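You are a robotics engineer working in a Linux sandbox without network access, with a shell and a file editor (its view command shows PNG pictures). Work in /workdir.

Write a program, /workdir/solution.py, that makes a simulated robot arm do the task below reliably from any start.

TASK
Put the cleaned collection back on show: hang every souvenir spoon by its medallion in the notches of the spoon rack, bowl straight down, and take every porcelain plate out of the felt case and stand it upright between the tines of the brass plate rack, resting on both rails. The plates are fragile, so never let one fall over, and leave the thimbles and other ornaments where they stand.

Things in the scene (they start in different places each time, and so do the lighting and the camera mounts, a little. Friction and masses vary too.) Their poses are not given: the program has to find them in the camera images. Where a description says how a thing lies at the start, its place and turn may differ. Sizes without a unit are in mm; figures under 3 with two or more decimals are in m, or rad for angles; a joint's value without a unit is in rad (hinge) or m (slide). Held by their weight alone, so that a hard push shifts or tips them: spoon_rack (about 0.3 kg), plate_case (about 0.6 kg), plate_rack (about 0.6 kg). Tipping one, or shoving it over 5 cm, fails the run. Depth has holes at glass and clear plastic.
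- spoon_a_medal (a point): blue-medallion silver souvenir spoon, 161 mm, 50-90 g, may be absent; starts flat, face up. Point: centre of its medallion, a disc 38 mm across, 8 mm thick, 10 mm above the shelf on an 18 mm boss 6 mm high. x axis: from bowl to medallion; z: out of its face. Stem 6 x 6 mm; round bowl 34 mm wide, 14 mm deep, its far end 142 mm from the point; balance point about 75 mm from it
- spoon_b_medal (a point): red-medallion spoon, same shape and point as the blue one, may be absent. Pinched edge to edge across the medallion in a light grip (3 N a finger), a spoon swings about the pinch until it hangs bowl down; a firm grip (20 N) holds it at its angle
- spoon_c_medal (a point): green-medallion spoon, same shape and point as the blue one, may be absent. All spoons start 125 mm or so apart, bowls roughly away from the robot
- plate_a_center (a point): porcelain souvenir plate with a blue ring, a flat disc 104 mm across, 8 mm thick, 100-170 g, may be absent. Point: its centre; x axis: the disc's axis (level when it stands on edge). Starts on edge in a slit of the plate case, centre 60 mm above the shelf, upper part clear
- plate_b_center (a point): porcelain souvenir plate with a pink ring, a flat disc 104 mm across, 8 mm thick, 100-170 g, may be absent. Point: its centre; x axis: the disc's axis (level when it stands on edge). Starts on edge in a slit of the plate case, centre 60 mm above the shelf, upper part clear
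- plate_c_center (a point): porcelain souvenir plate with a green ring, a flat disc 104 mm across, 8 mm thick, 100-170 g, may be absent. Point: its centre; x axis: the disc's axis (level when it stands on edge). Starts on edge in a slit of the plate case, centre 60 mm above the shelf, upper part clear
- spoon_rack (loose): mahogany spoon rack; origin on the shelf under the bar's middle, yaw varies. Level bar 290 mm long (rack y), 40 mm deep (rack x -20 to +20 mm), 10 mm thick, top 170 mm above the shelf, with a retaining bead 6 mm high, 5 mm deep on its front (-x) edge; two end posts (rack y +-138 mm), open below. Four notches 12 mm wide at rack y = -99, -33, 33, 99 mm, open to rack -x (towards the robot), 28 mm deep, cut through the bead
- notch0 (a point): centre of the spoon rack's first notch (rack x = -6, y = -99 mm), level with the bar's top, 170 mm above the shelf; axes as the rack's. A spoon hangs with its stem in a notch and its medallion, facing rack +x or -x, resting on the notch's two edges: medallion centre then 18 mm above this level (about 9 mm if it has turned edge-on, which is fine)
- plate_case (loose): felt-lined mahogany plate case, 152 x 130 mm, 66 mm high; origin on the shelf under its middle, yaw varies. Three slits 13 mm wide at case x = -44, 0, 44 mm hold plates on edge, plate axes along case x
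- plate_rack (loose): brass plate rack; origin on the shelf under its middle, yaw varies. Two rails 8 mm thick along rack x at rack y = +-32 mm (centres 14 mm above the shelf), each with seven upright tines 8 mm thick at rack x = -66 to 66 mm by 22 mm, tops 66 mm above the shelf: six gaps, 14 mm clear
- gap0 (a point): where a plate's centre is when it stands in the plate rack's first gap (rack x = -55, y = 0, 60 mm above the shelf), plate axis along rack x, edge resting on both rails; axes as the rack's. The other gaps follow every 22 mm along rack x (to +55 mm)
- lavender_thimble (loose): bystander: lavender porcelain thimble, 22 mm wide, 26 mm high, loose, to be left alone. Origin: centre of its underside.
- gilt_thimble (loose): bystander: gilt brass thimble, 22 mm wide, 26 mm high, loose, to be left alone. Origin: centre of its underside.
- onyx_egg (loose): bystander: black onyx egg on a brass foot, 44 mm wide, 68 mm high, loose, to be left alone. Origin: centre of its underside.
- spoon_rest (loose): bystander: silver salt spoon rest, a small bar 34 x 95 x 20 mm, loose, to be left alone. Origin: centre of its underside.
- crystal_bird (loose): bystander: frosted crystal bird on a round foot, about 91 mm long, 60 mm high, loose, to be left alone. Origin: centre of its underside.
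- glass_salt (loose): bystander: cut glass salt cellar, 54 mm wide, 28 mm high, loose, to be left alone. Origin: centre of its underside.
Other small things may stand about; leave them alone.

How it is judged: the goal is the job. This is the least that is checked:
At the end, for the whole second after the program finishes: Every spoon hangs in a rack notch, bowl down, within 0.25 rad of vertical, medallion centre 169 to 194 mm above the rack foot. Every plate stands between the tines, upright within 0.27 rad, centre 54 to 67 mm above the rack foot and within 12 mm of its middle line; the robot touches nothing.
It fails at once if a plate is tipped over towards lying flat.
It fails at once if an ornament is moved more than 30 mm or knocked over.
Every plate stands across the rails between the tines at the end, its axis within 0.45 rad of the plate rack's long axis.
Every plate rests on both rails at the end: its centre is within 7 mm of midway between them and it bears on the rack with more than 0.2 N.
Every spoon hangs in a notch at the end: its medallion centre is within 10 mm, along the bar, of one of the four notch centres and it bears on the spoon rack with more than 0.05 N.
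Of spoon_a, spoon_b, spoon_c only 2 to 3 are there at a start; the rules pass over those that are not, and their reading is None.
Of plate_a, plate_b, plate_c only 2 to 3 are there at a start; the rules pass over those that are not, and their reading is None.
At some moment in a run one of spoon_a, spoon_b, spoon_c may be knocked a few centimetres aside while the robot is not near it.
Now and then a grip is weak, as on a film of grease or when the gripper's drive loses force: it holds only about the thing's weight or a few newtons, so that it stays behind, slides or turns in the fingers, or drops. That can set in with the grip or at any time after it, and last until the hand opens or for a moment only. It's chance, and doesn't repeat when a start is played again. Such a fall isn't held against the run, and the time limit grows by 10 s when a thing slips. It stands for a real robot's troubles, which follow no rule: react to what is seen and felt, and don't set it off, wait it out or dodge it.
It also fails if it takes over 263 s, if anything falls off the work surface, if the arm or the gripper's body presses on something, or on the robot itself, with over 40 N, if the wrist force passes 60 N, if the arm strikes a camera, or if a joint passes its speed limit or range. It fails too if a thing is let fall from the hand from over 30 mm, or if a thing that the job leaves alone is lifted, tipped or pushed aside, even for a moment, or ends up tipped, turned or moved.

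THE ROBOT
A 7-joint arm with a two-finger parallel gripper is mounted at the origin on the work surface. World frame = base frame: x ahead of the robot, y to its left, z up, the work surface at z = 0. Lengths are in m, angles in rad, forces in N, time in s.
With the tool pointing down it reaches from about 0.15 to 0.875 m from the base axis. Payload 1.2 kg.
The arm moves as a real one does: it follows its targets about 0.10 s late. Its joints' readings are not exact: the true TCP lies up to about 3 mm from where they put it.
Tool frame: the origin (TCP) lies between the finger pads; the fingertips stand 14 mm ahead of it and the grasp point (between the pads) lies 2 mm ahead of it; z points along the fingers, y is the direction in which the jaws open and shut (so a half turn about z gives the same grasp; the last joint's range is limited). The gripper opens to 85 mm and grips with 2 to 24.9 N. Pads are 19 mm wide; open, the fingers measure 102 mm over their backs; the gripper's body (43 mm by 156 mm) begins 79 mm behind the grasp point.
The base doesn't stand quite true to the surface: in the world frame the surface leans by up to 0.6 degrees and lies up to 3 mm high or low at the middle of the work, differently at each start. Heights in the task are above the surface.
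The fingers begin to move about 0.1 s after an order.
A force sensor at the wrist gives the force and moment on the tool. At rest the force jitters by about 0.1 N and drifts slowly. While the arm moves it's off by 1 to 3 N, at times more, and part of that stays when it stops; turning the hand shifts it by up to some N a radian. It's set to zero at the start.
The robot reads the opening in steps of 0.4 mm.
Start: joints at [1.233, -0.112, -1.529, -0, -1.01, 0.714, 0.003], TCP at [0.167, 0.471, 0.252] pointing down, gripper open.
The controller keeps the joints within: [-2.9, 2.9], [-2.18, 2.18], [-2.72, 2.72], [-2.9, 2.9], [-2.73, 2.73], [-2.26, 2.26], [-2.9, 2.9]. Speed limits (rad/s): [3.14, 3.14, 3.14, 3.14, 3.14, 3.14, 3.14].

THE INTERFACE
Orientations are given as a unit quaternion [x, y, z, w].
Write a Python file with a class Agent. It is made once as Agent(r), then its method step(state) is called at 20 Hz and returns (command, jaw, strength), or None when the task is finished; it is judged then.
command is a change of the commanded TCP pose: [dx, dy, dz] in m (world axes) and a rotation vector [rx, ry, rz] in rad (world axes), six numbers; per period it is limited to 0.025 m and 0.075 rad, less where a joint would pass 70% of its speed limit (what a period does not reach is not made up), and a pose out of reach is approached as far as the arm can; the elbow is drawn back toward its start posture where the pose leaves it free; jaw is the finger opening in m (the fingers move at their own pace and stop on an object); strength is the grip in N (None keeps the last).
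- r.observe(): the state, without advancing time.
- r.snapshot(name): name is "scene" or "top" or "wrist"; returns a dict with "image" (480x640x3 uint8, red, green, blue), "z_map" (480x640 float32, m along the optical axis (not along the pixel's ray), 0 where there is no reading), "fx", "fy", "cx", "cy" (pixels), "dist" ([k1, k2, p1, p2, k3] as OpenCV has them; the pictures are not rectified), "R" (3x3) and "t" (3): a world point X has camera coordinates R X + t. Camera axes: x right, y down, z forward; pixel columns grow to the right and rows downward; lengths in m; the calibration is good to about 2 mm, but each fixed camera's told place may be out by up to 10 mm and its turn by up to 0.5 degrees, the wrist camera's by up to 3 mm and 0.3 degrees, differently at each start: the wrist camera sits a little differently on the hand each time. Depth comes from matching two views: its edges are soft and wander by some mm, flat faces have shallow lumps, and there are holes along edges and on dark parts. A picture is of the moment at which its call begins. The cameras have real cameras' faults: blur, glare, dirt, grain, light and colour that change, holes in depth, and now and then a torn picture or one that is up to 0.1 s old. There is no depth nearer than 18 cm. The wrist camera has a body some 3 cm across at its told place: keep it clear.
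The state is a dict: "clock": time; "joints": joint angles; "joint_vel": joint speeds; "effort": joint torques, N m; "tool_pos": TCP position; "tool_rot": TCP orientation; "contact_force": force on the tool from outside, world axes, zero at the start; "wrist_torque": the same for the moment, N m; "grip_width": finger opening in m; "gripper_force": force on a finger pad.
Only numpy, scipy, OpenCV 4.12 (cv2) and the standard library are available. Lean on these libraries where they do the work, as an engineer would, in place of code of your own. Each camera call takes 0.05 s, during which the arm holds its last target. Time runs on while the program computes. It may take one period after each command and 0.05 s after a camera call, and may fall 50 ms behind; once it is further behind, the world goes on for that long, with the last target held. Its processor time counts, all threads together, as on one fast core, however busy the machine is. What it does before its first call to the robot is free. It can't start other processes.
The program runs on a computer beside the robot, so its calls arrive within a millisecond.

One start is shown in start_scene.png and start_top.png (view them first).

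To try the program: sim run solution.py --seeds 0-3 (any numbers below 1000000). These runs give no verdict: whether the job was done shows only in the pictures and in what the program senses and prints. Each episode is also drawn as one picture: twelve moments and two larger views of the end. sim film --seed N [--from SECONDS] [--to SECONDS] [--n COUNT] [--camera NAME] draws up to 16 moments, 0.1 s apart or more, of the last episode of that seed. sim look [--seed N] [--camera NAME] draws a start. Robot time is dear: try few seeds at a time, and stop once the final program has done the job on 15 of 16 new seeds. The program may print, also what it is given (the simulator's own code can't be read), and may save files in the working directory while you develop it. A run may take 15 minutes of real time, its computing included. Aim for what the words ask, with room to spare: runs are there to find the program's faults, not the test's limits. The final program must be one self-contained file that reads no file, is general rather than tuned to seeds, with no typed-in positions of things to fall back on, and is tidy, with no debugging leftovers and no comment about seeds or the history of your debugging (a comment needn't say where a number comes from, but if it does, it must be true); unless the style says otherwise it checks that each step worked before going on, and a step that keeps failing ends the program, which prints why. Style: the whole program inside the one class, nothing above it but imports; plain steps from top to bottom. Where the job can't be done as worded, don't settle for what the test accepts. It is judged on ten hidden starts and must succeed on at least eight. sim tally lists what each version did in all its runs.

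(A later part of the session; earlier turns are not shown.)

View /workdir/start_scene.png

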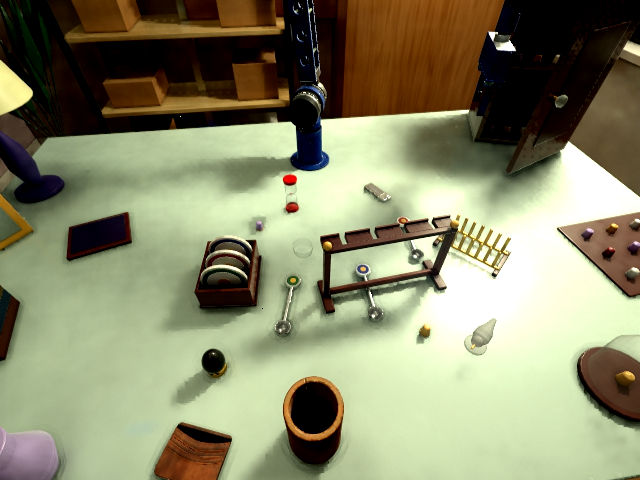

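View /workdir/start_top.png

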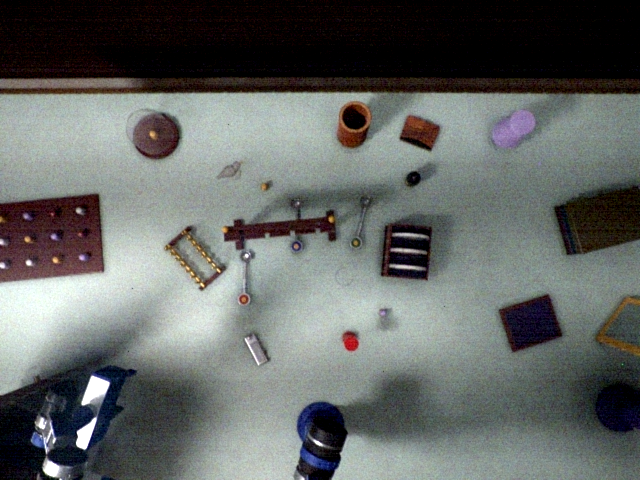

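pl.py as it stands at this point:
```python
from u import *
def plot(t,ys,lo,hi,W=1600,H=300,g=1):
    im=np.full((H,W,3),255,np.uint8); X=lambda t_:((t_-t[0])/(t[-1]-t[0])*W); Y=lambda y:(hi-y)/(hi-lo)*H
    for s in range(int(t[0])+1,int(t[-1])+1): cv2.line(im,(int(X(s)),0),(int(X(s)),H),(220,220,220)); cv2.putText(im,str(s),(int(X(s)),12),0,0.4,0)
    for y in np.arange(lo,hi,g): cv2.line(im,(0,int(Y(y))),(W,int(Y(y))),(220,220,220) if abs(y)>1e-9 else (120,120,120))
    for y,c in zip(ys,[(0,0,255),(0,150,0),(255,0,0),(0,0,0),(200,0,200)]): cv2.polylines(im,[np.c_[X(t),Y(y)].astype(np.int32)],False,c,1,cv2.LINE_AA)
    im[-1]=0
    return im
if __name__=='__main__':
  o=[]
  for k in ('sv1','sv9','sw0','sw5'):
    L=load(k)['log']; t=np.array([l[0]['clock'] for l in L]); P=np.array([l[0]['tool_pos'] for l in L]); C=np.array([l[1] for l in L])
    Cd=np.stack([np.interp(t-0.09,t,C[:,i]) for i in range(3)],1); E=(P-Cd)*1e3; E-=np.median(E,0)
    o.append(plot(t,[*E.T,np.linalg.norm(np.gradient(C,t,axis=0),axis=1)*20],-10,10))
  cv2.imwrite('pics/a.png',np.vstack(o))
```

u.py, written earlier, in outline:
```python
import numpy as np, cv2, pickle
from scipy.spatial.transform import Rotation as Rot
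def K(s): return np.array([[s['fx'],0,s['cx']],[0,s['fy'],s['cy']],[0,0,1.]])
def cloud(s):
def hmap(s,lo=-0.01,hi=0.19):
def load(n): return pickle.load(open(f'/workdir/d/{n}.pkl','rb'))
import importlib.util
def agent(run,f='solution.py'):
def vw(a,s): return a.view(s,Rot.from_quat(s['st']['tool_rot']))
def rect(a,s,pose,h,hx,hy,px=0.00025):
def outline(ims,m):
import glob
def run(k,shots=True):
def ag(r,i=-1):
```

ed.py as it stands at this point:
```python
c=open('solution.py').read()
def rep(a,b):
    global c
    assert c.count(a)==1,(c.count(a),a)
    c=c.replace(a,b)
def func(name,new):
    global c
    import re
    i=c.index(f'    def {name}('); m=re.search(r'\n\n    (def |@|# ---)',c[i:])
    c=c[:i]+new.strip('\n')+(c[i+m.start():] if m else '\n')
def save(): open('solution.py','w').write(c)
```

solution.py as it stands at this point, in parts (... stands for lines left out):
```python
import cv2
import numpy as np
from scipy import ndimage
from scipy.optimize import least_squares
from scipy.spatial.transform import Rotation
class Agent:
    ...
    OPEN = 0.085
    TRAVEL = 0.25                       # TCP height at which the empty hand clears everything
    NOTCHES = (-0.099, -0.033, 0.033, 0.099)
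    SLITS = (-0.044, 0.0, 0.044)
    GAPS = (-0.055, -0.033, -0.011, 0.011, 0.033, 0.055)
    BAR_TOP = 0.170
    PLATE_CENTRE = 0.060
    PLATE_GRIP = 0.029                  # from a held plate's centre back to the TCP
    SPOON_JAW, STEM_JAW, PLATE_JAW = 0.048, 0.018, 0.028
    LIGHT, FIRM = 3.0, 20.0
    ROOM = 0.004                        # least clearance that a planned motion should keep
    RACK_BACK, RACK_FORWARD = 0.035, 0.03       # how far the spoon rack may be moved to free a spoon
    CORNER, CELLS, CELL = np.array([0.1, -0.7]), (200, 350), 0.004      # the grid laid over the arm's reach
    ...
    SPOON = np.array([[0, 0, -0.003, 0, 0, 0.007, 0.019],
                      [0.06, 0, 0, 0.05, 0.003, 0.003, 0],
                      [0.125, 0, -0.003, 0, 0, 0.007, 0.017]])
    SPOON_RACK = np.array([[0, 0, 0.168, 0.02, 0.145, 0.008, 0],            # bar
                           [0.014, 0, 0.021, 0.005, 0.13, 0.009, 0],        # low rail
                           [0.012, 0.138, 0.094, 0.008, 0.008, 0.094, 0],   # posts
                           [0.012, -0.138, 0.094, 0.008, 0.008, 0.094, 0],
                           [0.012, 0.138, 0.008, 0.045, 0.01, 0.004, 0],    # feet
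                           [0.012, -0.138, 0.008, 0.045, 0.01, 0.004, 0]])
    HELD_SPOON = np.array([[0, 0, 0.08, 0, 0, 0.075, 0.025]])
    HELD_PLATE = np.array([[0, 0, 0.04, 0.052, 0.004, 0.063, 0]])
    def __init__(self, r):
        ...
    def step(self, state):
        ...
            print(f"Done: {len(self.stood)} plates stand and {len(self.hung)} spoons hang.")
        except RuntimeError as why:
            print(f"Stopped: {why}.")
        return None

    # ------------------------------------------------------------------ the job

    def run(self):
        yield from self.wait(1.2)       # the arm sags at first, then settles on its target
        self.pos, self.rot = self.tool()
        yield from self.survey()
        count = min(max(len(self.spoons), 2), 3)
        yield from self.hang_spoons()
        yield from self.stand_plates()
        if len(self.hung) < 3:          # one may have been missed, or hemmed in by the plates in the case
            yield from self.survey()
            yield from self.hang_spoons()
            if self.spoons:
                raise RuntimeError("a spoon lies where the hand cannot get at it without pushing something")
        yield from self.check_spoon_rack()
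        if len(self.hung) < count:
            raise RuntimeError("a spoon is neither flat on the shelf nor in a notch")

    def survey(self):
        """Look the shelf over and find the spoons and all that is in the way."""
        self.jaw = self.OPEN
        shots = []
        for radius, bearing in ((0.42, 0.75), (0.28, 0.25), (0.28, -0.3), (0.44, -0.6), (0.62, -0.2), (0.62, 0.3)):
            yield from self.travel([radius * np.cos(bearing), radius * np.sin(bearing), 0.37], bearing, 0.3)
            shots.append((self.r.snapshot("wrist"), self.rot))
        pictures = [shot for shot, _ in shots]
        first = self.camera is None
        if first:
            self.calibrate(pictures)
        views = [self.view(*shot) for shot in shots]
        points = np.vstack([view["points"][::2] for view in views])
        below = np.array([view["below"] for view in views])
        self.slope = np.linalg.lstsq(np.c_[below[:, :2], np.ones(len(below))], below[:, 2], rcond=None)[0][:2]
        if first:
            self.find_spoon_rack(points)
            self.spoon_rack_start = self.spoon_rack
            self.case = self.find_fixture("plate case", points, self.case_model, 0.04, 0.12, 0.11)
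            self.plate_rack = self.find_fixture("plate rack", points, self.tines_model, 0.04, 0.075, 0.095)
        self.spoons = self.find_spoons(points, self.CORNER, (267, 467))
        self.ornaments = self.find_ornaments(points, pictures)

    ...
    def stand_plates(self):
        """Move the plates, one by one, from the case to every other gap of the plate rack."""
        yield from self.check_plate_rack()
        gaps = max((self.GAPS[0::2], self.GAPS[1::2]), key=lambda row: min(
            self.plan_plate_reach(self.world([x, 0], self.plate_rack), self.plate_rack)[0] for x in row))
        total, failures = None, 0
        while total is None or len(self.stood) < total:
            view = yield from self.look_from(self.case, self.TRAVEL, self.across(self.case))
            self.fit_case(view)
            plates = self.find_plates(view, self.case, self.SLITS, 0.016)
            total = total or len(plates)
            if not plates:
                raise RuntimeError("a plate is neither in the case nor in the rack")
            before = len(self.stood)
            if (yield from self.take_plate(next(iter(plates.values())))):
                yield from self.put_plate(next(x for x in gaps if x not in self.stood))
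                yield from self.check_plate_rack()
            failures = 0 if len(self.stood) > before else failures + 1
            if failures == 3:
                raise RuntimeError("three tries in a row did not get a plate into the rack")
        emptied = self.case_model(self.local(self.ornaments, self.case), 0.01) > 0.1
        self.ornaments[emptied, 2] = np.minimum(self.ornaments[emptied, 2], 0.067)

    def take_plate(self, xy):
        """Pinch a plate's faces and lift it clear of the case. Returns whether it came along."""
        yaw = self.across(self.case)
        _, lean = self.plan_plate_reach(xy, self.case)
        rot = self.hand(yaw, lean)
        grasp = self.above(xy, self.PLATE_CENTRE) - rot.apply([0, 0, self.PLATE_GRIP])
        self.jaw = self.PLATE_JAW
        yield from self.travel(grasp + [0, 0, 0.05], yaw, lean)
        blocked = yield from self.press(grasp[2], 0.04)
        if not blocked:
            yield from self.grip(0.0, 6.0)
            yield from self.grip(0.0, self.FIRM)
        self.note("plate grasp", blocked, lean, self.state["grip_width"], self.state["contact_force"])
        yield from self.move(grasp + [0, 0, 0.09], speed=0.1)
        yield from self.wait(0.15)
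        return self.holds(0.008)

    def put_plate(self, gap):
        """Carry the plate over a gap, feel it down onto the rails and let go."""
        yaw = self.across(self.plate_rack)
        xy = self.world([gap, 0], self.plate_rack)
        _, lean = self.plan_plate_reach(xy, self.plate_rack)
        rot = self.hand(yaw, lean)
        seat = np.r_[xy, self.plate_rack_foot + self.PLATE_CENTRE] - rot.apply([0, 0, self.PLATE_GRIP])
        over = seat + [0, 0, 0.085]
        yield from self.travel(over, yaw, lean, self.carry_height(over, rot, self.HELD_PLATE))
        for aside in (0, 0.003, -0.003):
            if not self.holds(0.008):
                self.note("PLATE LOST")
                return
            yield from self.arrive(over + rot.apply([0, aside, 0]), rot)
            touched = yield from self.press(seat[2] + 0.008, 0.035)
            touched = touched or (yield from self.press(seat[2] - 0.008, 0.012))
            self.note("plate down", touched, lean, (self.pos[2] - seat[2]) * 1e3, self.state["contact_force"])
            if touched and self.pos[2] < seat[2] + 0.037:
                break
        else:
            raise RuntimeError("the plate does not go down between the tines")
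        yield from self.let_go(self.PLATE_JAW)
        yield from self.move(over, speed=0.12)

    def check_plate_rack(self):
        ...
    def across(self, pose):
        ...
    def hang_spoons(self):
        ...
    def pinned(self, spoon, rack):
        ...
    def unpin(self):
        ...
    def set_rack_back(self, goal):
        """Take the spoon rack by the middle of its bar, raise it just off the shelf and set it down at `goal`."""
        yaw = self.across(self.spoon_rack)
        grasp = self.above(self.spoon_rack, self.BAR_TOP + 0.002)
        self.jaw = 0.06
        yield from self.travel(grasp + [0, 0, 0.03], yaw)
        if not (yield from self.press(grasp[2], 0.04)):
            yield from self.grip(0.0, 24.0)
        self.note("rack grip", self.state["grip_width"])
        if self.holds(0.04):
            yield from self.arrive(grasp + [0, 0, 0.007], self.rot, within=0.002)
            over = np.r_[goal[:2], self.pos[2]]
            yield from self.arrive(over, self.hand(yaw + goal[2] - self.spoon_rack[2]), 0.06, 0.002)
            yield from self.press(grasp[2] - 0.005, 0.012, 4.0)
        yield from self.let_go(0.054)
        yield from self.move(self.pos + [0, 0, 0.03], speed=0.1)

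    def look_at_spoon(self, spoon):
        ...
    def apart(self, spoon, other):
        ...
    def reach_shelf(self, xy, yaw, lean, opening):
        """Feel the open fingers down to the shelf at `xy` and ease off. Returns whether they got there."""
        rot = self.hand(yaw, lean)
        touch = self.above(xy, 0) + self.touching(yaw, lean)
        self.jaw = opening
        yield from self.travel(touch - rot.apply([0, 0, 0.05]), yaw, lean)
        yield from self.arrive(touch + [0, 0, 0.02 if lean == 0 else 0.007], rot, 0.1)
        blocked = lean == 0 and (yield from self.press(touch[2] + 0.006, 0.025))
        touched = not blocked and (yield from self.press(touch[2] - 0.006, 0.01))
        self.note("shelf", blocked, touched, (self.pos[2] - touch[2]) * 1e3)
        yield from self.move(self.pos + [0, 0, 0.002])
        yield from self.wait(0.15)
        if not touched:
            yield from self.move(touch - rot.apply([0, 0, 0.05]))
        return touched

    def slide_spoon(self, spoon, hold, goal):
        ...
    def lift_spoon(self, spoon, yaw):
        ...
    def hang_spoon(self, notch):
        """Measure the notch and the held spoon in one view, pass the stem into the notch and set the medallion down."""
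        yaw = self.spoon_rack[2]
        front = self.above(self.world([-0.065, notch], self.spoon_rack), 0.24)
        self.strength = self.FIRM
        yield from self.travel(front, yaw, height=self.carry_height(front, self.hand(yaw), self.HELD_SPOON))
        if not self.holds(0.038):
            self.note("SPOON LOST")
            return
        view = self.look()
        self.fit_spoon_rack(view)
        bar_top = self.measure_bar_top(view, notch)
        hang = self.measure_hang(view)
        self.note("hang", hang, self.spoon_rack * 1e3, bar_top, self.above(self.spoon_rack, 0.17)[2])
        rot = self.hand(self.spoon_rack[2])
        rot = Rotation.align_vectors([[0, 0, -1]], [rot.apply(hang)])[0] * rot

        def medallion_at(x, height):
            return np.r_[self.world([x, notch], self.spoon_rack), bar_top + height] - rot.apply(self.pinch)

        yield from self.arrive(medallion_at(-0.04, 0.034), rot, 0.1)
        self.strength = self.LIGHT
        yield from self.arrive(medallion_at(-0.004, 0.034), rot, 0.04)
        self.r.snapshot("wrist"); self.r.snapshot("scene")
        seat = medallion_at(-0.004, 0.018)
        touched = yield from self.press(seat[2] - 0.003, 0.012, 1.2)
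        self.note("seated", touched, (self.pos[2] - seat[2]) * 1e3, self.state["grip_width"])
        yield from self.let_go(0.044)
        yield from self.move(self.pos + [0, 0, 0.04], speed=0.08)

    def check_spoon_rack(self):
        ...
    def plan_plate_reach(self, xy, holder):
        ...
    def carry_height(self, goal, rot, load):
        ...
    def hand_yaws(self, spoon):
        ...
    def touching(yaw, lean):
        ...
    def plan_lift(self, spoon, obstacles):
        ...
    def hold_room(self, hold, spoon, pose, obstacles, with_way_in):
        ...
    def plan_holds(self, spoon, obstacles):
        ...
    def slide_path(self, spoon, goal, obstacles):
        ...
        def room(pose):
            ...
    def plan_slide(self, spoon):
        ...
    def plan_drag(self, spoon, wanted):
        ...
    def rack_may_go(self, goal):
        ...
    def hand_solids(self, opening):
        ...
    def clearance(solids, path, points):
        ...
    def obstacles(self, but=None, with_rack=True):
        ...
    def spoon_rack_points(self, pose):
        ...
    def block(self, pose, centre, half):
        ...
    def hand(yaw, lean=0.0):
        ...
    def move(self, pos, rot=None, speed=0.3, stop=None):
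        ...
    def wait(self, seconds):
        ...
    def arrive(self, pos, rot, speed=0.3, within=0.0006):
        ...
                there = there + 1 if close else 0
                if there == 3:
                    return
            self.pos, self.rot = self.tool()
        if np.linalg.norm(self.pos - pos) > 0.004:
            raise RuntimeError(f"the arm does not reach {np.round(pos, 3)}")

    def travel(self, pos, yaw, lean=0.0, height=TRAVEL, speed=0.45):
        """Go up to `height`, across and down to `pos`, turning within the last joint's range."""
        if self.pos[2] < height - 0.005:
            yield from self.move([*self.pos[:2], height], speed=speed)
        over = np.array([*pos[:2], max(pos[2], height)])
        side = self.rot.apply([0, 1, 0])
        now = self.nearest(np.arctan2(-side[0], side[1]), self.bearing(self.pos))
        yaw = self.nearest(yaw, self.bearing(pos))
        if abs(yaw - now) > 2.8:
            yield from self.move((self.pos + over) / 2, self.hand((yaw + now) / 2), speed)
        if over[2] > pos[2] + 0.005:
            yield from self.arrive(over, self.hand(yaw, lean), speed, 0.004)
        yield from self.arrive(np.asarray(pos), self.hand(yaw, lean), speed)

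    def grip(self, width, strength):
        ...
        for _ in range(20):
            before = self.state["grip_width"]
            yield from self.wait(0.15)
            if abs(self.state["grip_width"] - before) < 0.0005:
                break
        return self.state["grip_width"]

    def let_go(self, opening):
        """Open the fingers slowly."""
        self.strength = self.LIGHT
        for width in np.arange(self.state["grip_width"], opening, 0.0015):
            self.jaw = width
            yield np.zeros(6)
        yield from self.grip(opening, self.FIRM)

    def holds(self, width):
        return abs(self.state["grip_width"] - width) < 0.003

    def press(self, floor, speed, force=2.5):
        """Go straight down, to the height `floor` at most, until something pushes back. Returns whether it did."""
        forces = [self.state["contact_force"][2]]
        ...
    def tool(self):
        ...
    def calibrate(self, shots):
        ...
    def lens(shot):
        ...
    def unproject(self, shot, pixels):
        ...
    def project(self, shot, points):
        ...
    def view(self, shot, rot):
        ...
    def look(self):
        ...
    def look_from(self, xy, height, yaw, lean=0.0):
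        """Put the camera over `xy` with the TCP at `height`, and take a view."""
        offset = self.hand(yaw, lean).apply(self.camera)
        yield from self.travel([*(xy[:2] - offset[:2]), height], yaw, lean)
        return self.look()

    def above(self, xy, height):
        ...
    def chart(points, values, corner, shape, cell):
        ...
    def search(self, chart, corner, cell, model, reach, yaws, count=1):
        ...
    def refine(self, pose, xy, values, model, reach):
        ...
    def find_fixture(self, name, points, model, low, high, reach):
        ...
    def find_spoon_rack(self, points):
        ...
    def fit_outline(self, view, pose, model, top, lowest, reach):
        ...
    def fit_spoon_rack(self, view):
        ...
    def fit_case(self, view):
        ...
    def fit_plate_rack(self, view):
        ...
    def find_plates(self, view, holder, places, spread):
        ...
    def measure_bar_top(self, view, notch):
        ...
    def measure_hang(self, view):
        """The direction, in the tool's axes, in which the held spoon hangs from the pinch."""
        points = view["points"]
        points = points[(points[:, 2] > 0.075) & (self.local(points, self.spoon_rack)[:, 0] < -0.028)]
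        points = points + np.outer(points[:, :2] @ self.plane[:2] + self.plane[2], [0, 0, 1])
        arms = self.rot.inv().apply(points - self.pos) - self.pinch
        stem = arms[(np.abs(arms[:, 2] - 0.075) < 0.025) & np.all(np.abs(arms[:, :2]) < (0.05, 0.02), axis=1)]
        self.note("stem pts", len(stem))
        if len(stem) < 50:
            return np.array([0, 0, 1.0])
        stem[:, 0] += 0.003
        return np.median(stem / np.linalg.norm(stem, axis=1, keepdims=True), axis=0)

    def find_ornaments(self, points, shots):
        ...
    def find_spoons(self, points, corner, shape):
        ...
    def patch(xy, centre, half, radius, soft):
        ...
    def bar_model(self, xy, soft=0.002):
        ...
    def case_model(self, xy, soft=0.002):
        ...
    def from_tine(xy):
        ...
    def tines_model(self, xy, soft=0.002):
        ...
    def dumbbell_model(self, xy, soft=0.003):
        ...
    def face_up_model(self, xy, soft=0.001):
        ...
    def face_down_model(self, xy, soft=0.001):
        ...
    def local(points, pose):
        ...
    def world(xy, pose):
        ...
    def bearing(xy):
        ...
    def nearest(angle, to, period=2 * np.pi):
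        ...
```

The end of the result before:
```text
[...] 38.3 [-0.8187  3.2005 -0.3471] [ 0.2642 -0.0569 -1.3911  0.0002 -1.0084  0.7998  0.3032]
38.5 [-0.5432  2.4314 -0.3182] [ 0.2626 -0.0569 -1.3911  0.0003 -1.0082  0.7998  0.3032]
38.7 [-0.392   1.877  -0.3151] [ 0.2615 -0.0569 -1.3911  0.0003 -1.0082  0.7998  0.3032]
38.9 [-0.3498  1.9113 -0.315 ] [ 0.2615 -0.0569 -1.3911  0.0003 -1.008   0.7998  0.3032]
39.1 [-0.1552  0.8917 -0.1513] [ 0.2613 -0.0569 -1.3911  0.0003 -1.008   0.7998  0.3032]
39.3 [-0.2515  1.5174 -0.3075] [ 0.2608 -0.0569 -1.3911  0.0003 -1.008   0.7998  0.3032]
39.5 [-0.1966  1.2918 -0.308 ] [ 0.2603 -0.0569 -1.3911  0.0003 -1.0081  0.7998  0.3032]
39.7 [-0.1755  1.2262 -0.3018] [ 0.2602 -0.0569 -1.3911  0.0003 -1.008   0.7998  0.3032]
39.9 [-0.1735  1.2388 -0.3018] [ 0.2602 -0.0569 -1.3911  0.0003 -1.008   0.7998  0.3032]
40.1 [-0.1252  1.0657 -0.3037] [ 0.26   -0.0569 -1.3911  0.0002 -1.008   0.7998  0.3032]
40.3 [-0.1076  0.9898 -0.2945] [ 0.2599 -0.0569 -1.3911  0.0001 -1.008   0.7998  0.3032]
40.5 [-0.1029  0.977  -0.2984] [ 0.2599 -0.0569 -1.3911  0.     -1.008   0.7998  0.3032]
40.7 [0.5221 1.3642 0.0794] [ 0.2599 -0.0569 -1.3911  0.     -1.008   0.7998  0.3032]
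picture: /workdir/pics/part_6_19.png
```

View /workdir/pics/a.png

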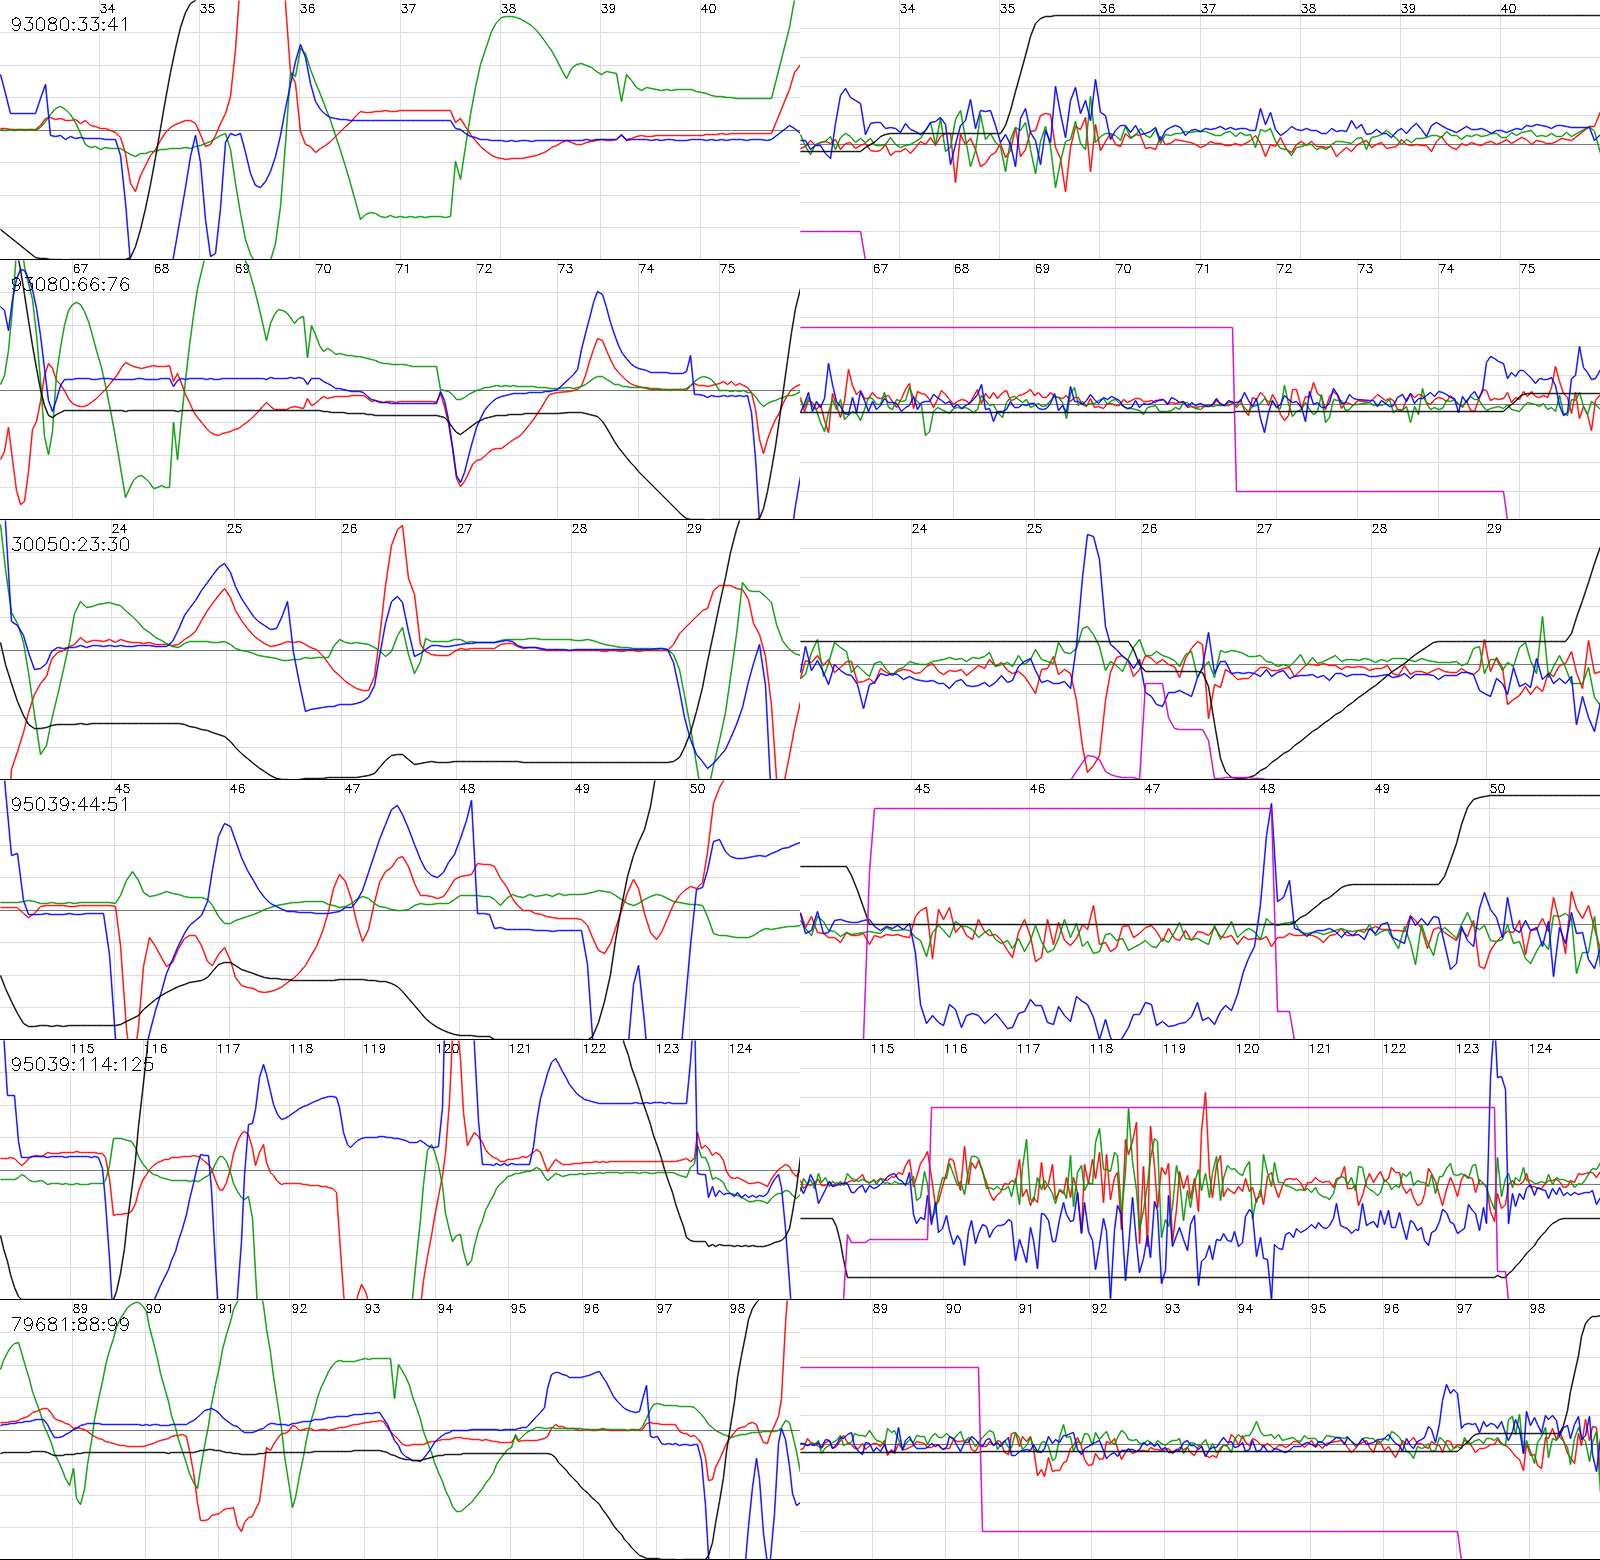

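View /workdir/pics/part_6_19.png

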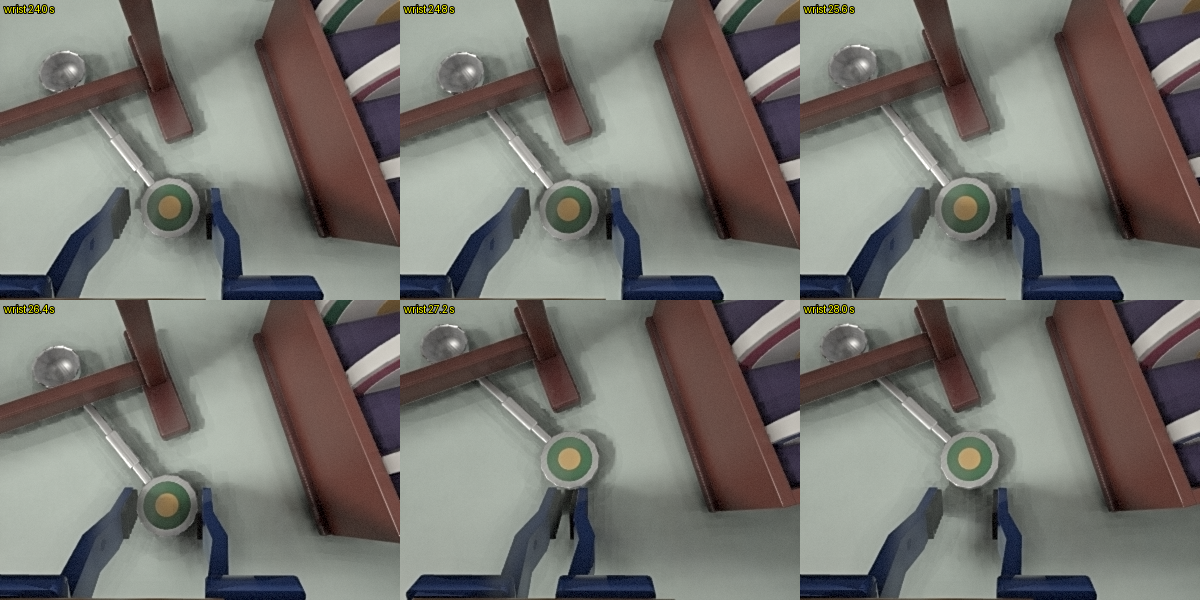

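```bash
cd /workdir; cp base.txt probe3.py; cat >> probe3.py <<'E'
    NAME='dy'
    def mv(s,p,T,mj):
        p0=s.p.copy(); n=int(T*20)
        for i in range(1,n+1):
            u=i/n; u=u**3*(10-15*u+6*u*u) if mj else u*u*(3-2*u)
            pn=p0+u*(np.array(p)-p0); c=np.r_[pn-s.p,0,0,0]; s.p=pn
            yield c
    def main(s):
        yield from s.wait(3); s.p=np.array(s.st['tool_pos']); s.R=Rot.from_quat(s.st['tool_rot'])
        yield from s.move([0.62,0.15,0.3],s.ori(0,0)); yield from s.wait(2.5)
        for mj,k in ((0,1),(1,1.25),(1,1.8)):
            for p,T in (([0.64,0.0,0.27],0.85),([0.66,0.003,0.25],0.5),([0.52,0.14,0.3],0.95),([0.62,0.15,0.3],0.7)):
                yield from s.mv(p,T*k,mj); yield from s.wait(3)
E
sim run probe3.py --seeds 16,32,33 | head -3; python3 - <<'E'
from pl import *
o=[]
for f in glob.glob('d/dy*'):
    L=pickle.load(open(f,'rb'))['log']; t=np.array([l[0]['clock'] for l in L]); P=np.array([l[0]['tool_pos'] for l in L]); C=np.array([l[1] for l in L])
    Cd=np.stack([np.interp(t-0.09,t,C[:,i]) for i in range(3)],1); E=(P-Cd)*1e3
    o.append(plot(t,[*E.T,np.linalg.norm(np.gradient(C,t,axis=0),axis=1)*20-6],-6,6,1900,400))
cv2.imwrite('pics/a.png',np.vstack(o))
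E
```

View /workdir/pics/a.png

```text
seed 16: ran (58.2 s)
  peaks (forces smoothed over 0.04 s; joint_speed as a share of its limit): {'wrist_N': 1.51, 'joint_speed': 0.17}
seed 32: ran (58.2 s)
```

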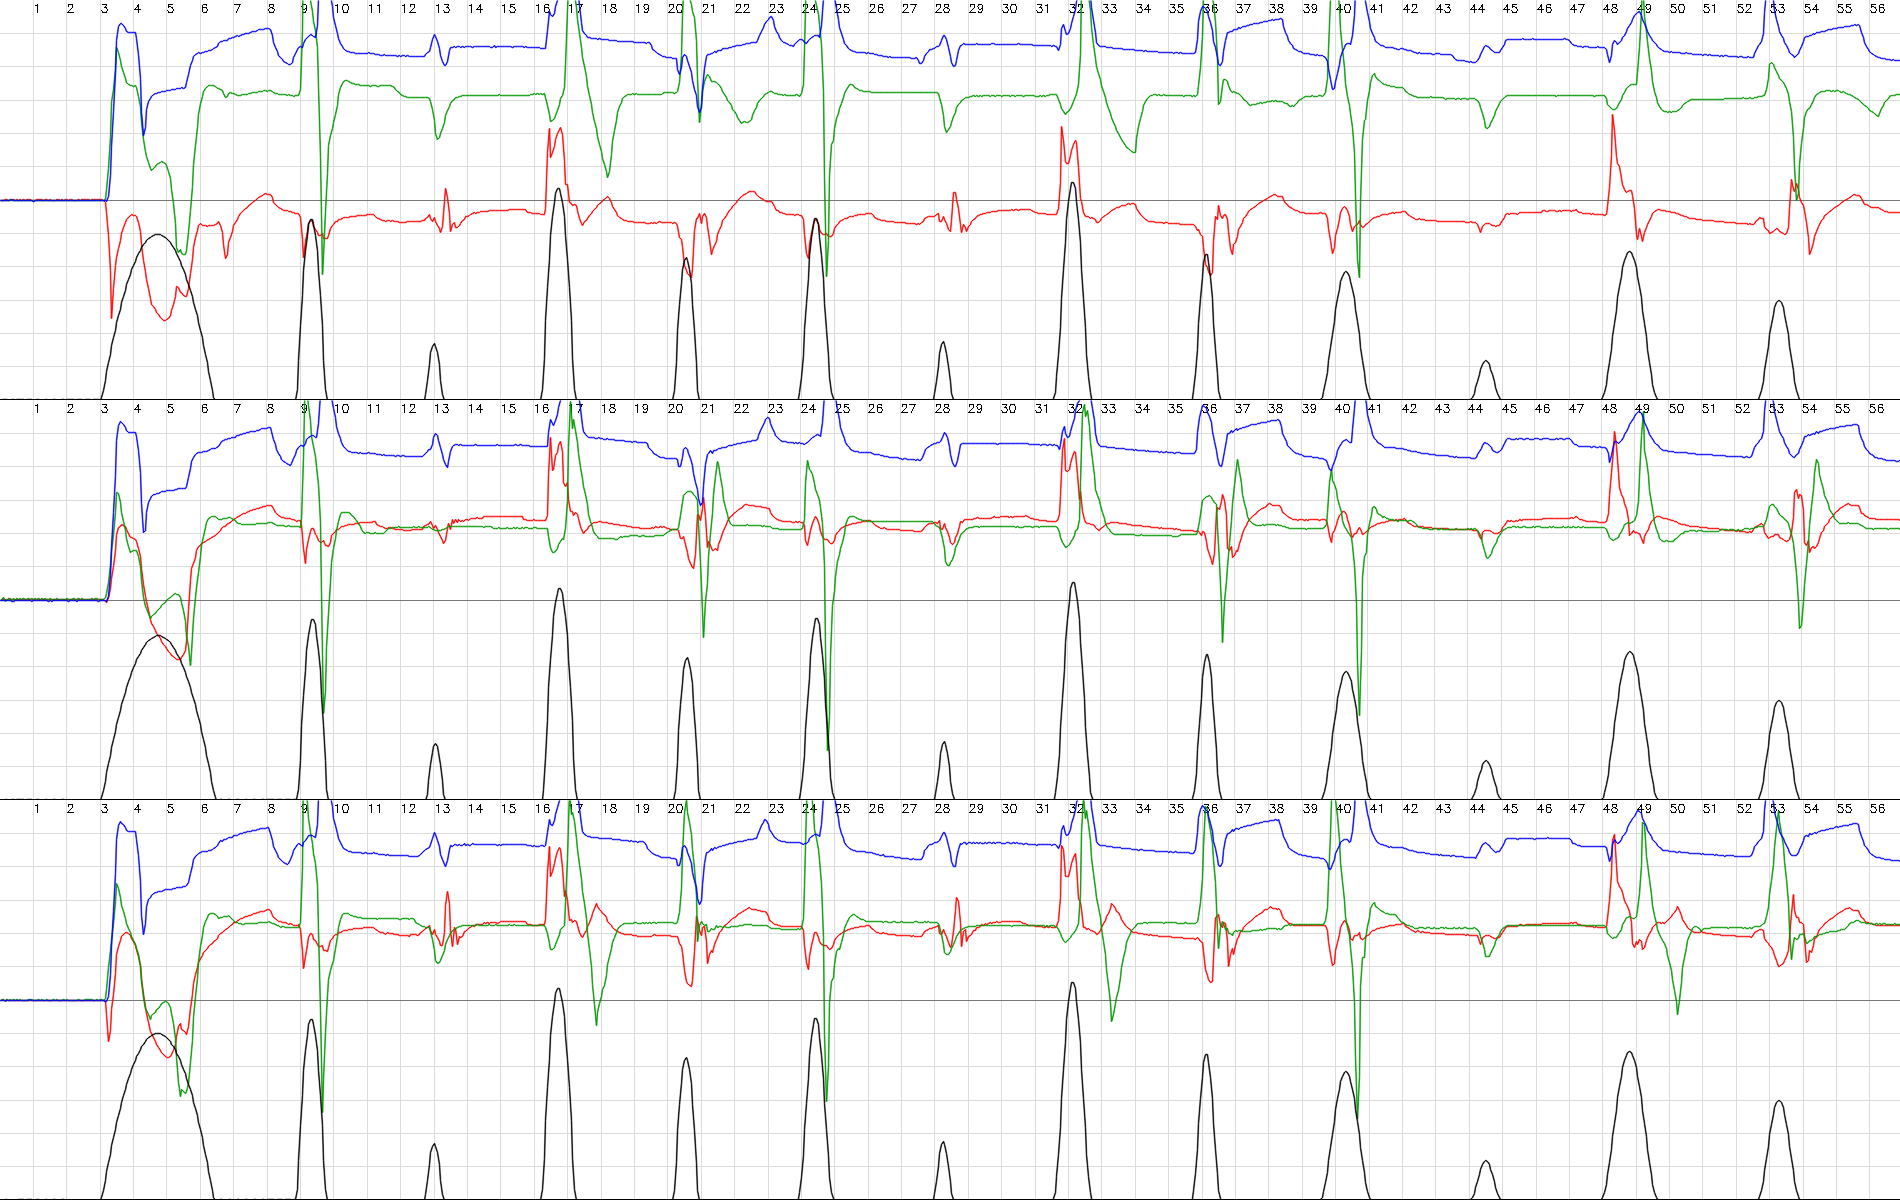

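```bash
cd /workdir; python3 - <<'E'
from u import *
n=0
for f in glob.glob('d/run_*_log.pkl'):
    r=run(f.split('_')[1]); S=[s for s in r['shots'] if s['name']=='wrist' and s['st']['grip_width']>0.084]
    m=np.mean([s['z_map']==0 for s in S],0)>0.85; m[:280]=0; m=cv2.erode(m.astype(np.uint8),np.ones((3,3)))>0
    m&=~np.roll(m,-12,1)
    bad=[int((s['z_map'][m]>0).sum()) for s in S]; n+=len(S); print(f,m.sum(),sorted(bad)[-4:], 'min valid',min((s['z_map'][:280]>0).mean() for s in S).round(2))
print(n)
E
python3 - <<'E'
from ed import *
func('arrive','''
    def arrive(self, pos, rot, speed=0.3, within=0.0007):
        """Move through free space and wait until the arm is there and still; make up any lasting shortfall."""
        for _ in range(3):
            yield from self.move(pos, rot, speed)
            trail = []
            for _ in range(60):
                yield np.zeros(6)
                now, now_rot = self.tool()
                trail.append(now)
                there = np.linalg.norm(now - pos) < within and (now_rot * rot.inv()).magnitude() < 0.006 + 3 * within
                if there and len(trail) > 3 and np.linalg.norm(now - trail[-4]) < 0.0003 + 0.1 * within:
                    return
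            self.note("RESYNC", (now - pos) * 1e3, (now_rot * rot.inv()).magnitude())
            self.pos, self.rot = self.tool()
        if np.linalg.norm(self.pos - pos) > 0.002 + within:
            raise RuntimeError(f"the arm does not reach {np.round(pos, 3)}")
''')
rep('height=TRAVEL, speed=0.45):','height=TRAVEL, within=0.0007):')
rep('''        if self.pos[2] < height - 0.005:''','''        speed = 0.45
        if self.pos[2] < height - 0.005:''')
rep('''self.hand(yaw, lean), speed, 0.004)
        yield from self.arrive(np.asarray(pos), self.hand(yaw, lean), speed)''','''self.hand(yaw, lean), speed, 0.006)
        yield from self.arrive(np.asarray(pos), self.hand(yaw, lean), speed, within)''')
rep("height], yaw, lean)\n        return self.look()","height], yaw, lean, within=0.005)\n        return self.look()")
rep('''            yield from self.travel([radius * np.cos(bearing), radius * np.sin(bearing), 0.37], bearing, 0.3)
''','''            spot = [radius * np.cos(bearing), radius * np.sin(bearing), 0.37]
            yield from self.travel(spot, bearing, 0.3, within=0.005)
''')
rep("arms = self.rot.inv().apply(points - self.pos) - self.pinch","pos, rot = self.tool()\n        arms = rot.inv().apply(points - pos) - self.pinch")
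rep("self.hand(yaw), self.HELD_SPOON))","self.hand(yaw), self.HELD_SPOON), within=0.002)")
rep("yield from self.travel(touch - rot.apply([0, 0, 0.05]), yaw, lean)","yield from self.travel(touch - rot.apply([0, 0, 0.05]), yaw, lean, within=0.002)")
rep("yield from self.travel(grasp + [0, 0, 0.03], yaw)","yield from self.travel(grasp + [0, 0, 0.03], yaw, within=0.002)")
rep("yield from self.travel(grasp + [0, 0, 0.05], yaw, lean)","yield from self.travel(grasp + [0, 0, 0.045], yaw, lean, within=0.002)")
func('run','''
    def run(self):
        yield from self.wake()
        yield from self.survey()
        spoons = np.clip(len(self.spoons), 2, 3)
        yield from self.hang_spoons()
        plates = yield from self.stand_plates()
        if len(self.hung) < 3:          # one may have been missed, or hemmed in by the plates in the case
            yield from self.survey()
            yield from self.hang_spoons()
            if self.spoons:
                raise RuntimeError("a spoon lies where the hand cannot get at it without pushing something")
        if len(self.hung) < spoons:
            raise RuntimeError("a spoon is neither flat on the shelf nor in a notch")
        if len(self.stood) < plates:
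            raise RuntimeError("a plate is neither in the case nor in the plate rack")

    def wake(self):
        """Learn the controller's target: the arm starts a few mm off it, and settles on it once it has moved."""
        self.pos, self.rot = self.tool()
        yield from self.move(self.pos + [0.02, -0.02, 0.03])
        yield from self.wait(1.5)
        self.pos, self.rot = self.tool()
''')
rep('''to every other gap of the plate rack."""''','''to every other gap of the plate rack. Returns how many there were."""''')
rep('''            total = total or len(plates)
            if not plates:
                raise RuntimeError("a plate is neither in the case nor in the rack")
''','''            total = total or max(len(plates), 2)
            if not plates:
                break
''')
rep('''0.067)
''','''0.067)
        return total
''')
func('let_go','''
    def let_go(self, opening):
        """Open the fingers, slowly at first."""
        self.jaw, self.strength = self.state["grip_width"], self.LIGHT
        for _ in range(6):
            self.jaw = min(self.jaw + 0.0015, opening)
            yield np.zeros(6)
        yield from self.grip(opening, self.FIRM)
''')
rep('''            yield from self.grip(0.0, 6.0)
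            yield from self.grip(0.0, self.FIRM)
''','''            yield from self.grip(0.0, 6.0)
            self.strength = self.FIRM
            yield from self.wait(0.15)
''')
rep("grasp + [0, 0, 0.09], speed=0.1)","grasp + [0, 0, 0.09], speed=0.13)")
rep('''            yield from self.arrive(over + rot.apply([0, aside, 0]), rot)
''','''            if aside:
                yield from self.arrive(over + rot.apply([0, aside, 0]), rot)
''')
rep('''            if touched and self.pos[2] < seat[2] + 0.037:
''','''            if self.pos[2] < seat[2] + 0.037:       # it may have slid in the fingers; on the tines it stops higher
''')
rep("        self.r.snapshot(\"wrist\"); self.r.snapshot(\"scene\")\n","")
save()
E
cat > exp4.txt <<'E'
    def run(self):
        yield from self.wake()
        yield from self.survey()
        for k,(xy,yaw) in enumerate((([0.40,0.06],0.3),([0.47,-0.13],1.7))):
            sp=max([s for s in self.spoons if s[3]>0.005],key=lambda s:s[1])
            sp=yield from self.look_at_spoon(sp)
            if not (yield from self.lift_spoon(sp,self.plan_lift(sp,self.obstacles(sp))[1])): continue
            yield from self.travel([*xy,0.17],yaw,height=0.17)
            for a in np.linspace(0.0,1.5,12):
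                yield from self.move([*(np.array(xy)+(0.025+0.125*np.sin(a))*np.array([np.cos(yaw),np.sin(yaw)])),0.012+0.135*np.cos(a)])
            yield from self.let_go(0.06)
        yield from self.survey()
        self.note(self.spoons)
        yield from self.hang_spoons()
E
rm d/run_*; cat solution.py dbg.txt exp4.txt > exp4.py; sim run exp4.py --seeds 7,39 | tee out.txt
```

```text
d/run_95039_log.pkl 4188 [0, 0, 0, 0] min valid 0.93
d/run_38756_log.pkl 4113 [0, 0, 0, 0] min valid 0.92
d/run_43170_log.pkl 4161 [0, 0, 0, 0] min valid 0.9
d/run_93080_log.pkl 4164 [0, 0, 0, 0] min valid 0.92
d/run_79681_log.pkl 4242 [0, 0, 0, 0] min valid 0.91
d/run_30050_log.pkl 4260 [0, 0, 0, 0] min valid 0.92
d/run_78707_log.pkl 4134 [0, 0, 0, 0] min valid 0.86
d/run_77514_log.pkl 4217 [0, 0, 0, 0] min valid 0.92
192
seed 7: ran (101.09 s, 5.19 s of it while the program computed)
  peaks (forces smoothed over 0.04 s; joint_speed as a share of its limit): {'wrist_N': 5.99, 'joint_speed': 0.53}
  printed:
    key 80313
    [10.7] spoon rack 0.8211 [ 0.704  0.124 -0.035]
    [10.7] plate case 0.9429 [ 0.396 -0.356 -0.663]
    [10.7] plate rack 0.5044 [0.476 0.392 0.454]
    [10.7] spoon 0.75 [0.506 0.059 0.011 0.01 ] [0.258 0.606 0.618 0.572]
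    [10.7] spoon 0.72 [ 0.464 -0.159  0.265  0.01 ] [0.257 0.605 0.588 0.58 ]
    [10.7] spoon 0.38 [ 0.888 -0.272  2.871  0.004] [0.761 0.445 0.399 0.389]
    [14.8] spoon 0.6 [0.507 0.057 0.029 0.01 ] [0.084 0.492 0.522 0.48 ]
    [14.8] spoon 0.52 [ 0.465 -0.162  0.256  0.01 ] [0.206 0.585 0.613 0.571]
    [21.2] RESYNC [-0.937  0.147 -0.001] 0.0023
    [23.2] shelf False True 0.8852
    [23.9] pinch 0.0376 2.9998
    [25.2] SPOON STAYED [0.507 0.057 0.11 ] 0.0289
    [28.0] spoon 0.58 [0.495 0.055 0.046 0.01 ] [0.087 0.501 0.52  0.477]
    [28.0] spoon 0.51 [ 0.465 -0.161  0.255  0.01 ] [0.196 0.585 0.62  0.576]
    [33.4] shelf False True 0.7511
    [34.1] pinch 0.0376 3.0
    [56.4] spoon 0.86 [0.447 0.027 4.842 0.004] [0.315 0.126 0.261 0.091]
    [56.4] spoon 0.71 [ 0.418 -0.189  0.312  0.01 ] [0.256 0.587 0.573 0.562]
    [56.4] spoon 0.46 [0.447 0.026 2.822 0.01 ] [0.377 0.486 0.838 0.462]
    [56.4] spoon 0.46 [0.447 0.026 1.867 0.01 ] [0.4   0.464 0.837 0.401]
    [56.4] spoon 0.46 [0.448 0.025 5.558 0.01 ] [0.878 0.546 0.448 0.581]
    [56.4] spoon 0.46 [0.448 0.026 0.365 0.01 ] [0.42  0.495 0.85  0.472]
    [56.4] [array([0.447, 0.027, 4.842, 0.004]), array([ 0.418, -0.189,  0.312,  0.01 ])]
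    [59.5] spoon 0.84 [0.447 0.027 4.839 0.004] [0.299 0.1   0.245 0.057]
    [59.5] spoon 0.6 [ 0.418 -0.19   0.299  0.01 ] [0.14  0.529 0.56  0.513]
    [59.5] spoon 0.45 [0.447 0.028 5.486 0.01 ] [0.847 0.49  0.402 0.518]
    [59.5] spoon 0.45 [0.447 0.028 0.091 0.01 ] [0.4   0.516 0.848 0.487]
    [59.5] spoon 0.45 [0.447 0.028 2.097 0.01 ] [0.405 0.523 0.854 0.495]
    [59.5] spoon 0.44 [0.447 0.028 4.187 0.01 ] [0.855 0.504 0.41  0.532]
    [59.5] lift room 0.015 [0.447 0.027 4.839 0.004] pinned 0.0 [0. 0. 0.]
    [65.9] shelf False True 0.7718
    [66.5] pinch 0.0376 2.9998
    [68.8] carry 0.2397
    [71.5] stem pts 401
    [71.5] hang [-0.139  0.004  0.99 ] [704.748 125.809  -8.749] 0.1719 0.1725
    [75.9] seated True -0.9352 0.0376
    [78.8] spoon rack [704.499 126.024  -9.324] [0, 1288, 0, 0]
    [80.8] spoon 0.55 [ 0.419 -0.188  0.313  0.01 ] [0.088 0.531 0.531 0.515]
    [80.8] lift room 0.015 [ 0.419 -0.188  0.313  0.01 ] pinned 0.0 [0.001 0.    0.005]
    [86.1] shelf False True 0.7559
    [86.8] pinch 0.0376 2.9999
    [89.0] carry 0.2406
    [91.4] stem pts 416
    [91.4] hang [-0.16  -0.02   0.987] [704.95  125.881 -10.987] 0.1725 0.1726
    [96.7] seated True -0.0608 0.0376
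    [99.6] spoon rack [704.552 126.124  -9.24 ] [0, 1076, 1291, 0]
    Done: 0 plates stand and 2 spoons hang.
seed 39: ran (104.74 s, 5.09 s of it while the program computed)
  peaks (forces smoothed over 0.04 s; joint_speed as a share of its limit): {'wrist_N': 5.6, 'joint_speed': 0.56}
  printed:
    key 58764
    [10.7] spoon rack 0.8226 [ 0.696  0.028 -0.105]
    [10.7] plate case 0.9187 [ 0.528 -0.24  -0.175]
    [10.7] plate rack 0.6569 [0.524 0.356 0.663]
    [10.7] spoon 0.75 [ 0.482 -0.042 -0.02   0.01 ] [0.22  0.571 0.586 0.546]
    [10.7] spoon 0.69 [0.431 0.144 6.147 0.01 ] [0.603 0.521 0.187 0.542]
    [10.7] spoon 0.4 [ 0.482 -0.043  4.682  0.01 ] [1.008 0.58  0.333 0.588]
    [14.2] spoon 0.58 [ 0.483 -0.045 -0.034  0.01 ] [0.18  0.577 0.613 0.57 ]
    [14.2] spoon 0.57 [0.431 0.143 6.146 0.01 ] [0.53  0.488 0.092 0.496]
    [21.0] RESYNC [-1.448  0.215 -0.134] 0.0034
    [23.8] shelf False True 0.2283
    [24.4] pinch 0.0376 2.9999
    [35.4] spoon 0.89 [0.544 0.105 3.414 0.004] [0.265 0.099 0.233 0.053]
    [35.4] spoon 0.61 [ 0.483 -0.043 -0.025  0.01 ] [0.09  0.51  0.529 0.5  ]
    [35.4] spoon 0.56 [ 0.482 -0.041  2.04   0.004] [0.322 0.282 0.557 0.326]
    [35.4] spoon 0.45 [0.544 0.106 5.24  0.01 ] [0.856 0.509 0.397 0.535]
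    [35.4] spoon 0.44 [0.544 0.106 3.93  0.01 ] [0.855 0.513 0.407 0.539]
    [35.4] spoon 0.44 [0.544 0.106 6.097 0.01 ] [0.858 0.51  0.399 0.535]
    [40.8] shelf False True 0.4062
    [41.5] pinch 0.0376 3.0001
    [61.9] spoon 0.88 [0.544 0.105 3.415 0.004] [0.298 0.127 0.308 0.086]
    [61.9] spoon 0.86 [0.448 0.024 4.846 0.004] [0.3   0.113 0.247 0.077]
    [61.9] spoon 0.8 [0.448 0.024 0.708 0.004] [0.335 0.149 0.386 0.157]
    [61.9] spoon 0.47 [0.449 0.024 1.47  0.01 ] [0.393 0.527 0.84  0.504]
    [61.9] spoon 0.46 [0.449 0.023 0.135 0.01 ] [0.434 0.561 0.857 0.507]
    [61.9] spoon 0.46 [0.546 0.105 6.006 0.01 ] [0.927 0.539 0.441 0.573]
    [61.9] [array([0.448, 0.024, 4.846, 0.004]), array([0.544, 0.105, 3.415, 0.004])]
    [64.7] spoon 0.88 [0.544 0.106 3.421 0.004] [0.281 0.106 0.23  0.052]
    [64.7] spoon 0.84 [0.448 0.025 4.844 0.004] [0.276 0.101 0.232 0.047]
    [64.7] spoon 0.79 [0.544 0.106 3.846 0.004] [0.336 0.132 0.326 0.132]
    [64.7] spoon 0.45 [0.544 0.107 4.707 0.01 ] [0.857 0.51  0.393 0.533]
    [64.7] spoon 0.45 [0.449 0.025 1.394 0.01 ] [0.384 0.521 0.841 0.5  ]
    [64.7] spoon 0.45 [0.449 0.025 5.84  0.01 ] [0.852 0.504 0.396 0.524]
    [64.7] lift room 0.015 [0.448 0.025 4.844 0.004] pinned 0.0 [0. 0. 0.]
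    [71.2] shelf False True 0.241
    [71.9] pinch 0.0376 2.9994
    [74.2] carry 0.24
    [76.9] stem pts 342
    [76.9] hang [-0.12   0.017  0.992] [694.709  27.708 -93.375] 0.1717 0.1724
    [81.3] seated False -3.0 0.0376
    [84.2] spoon rack [694.598  27.84  -92.86 ] [0, 1274, 0, 0]
    [85.6] spoon 0.88 [0.544 0.104 3.418 0.004] [0.256 0.098 0.24  0.044]
    [85.6] spoon 0.45 [0.545 0.104 2.545 0.01 ] [0.408 0.527 0.842 0.505]
    [85.6] spoon 0.45 [0.545 0.104 4.107 0.01 ] [0.841 0.499 0.403 0.521]
    [85.6] spoon 0.45 [0.545 0.104 2.965 0.01 ] [0.413 0.539 0.853 0.517]
    [85.6] spoon 0.45 [0.545 0.104 2.082 0.01 ] [0.406 0.53  0.85  0.511]
    [85.6] spoon 0.44 [0.545 0.104 1.241 0.01 ] [0.401 0.526 0.848 0.506]
    [85.6] lift room 0.015 [0.544 0.104 3.418 0.004] pinned 0.0 [ 0.001 -0.     0.001]
    [91.3] shelf False True 1.31
    [92.0] pinch 0.0376 2.9995
    [94.2] carry 0.2405
    [96.2] stem pts 236
    [96.2] hang [ 0.007 -0.006  1.   ] [694.871  27.847 -94.155] 0.1723 0.1724
    [100.4] seated True -1.4228 0.0376
    [103.2] spoon rack [694.536  27.927 -92.398] [0, 1311, 1327, 0]
    Done: 0 plates stand and 2 spoons hang.
seed 7 drawn, picture: /workdir/pics/film_56_7.png
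seed 39 drawn, picture: /workdir/pics/film_56_39.png
2 run
```

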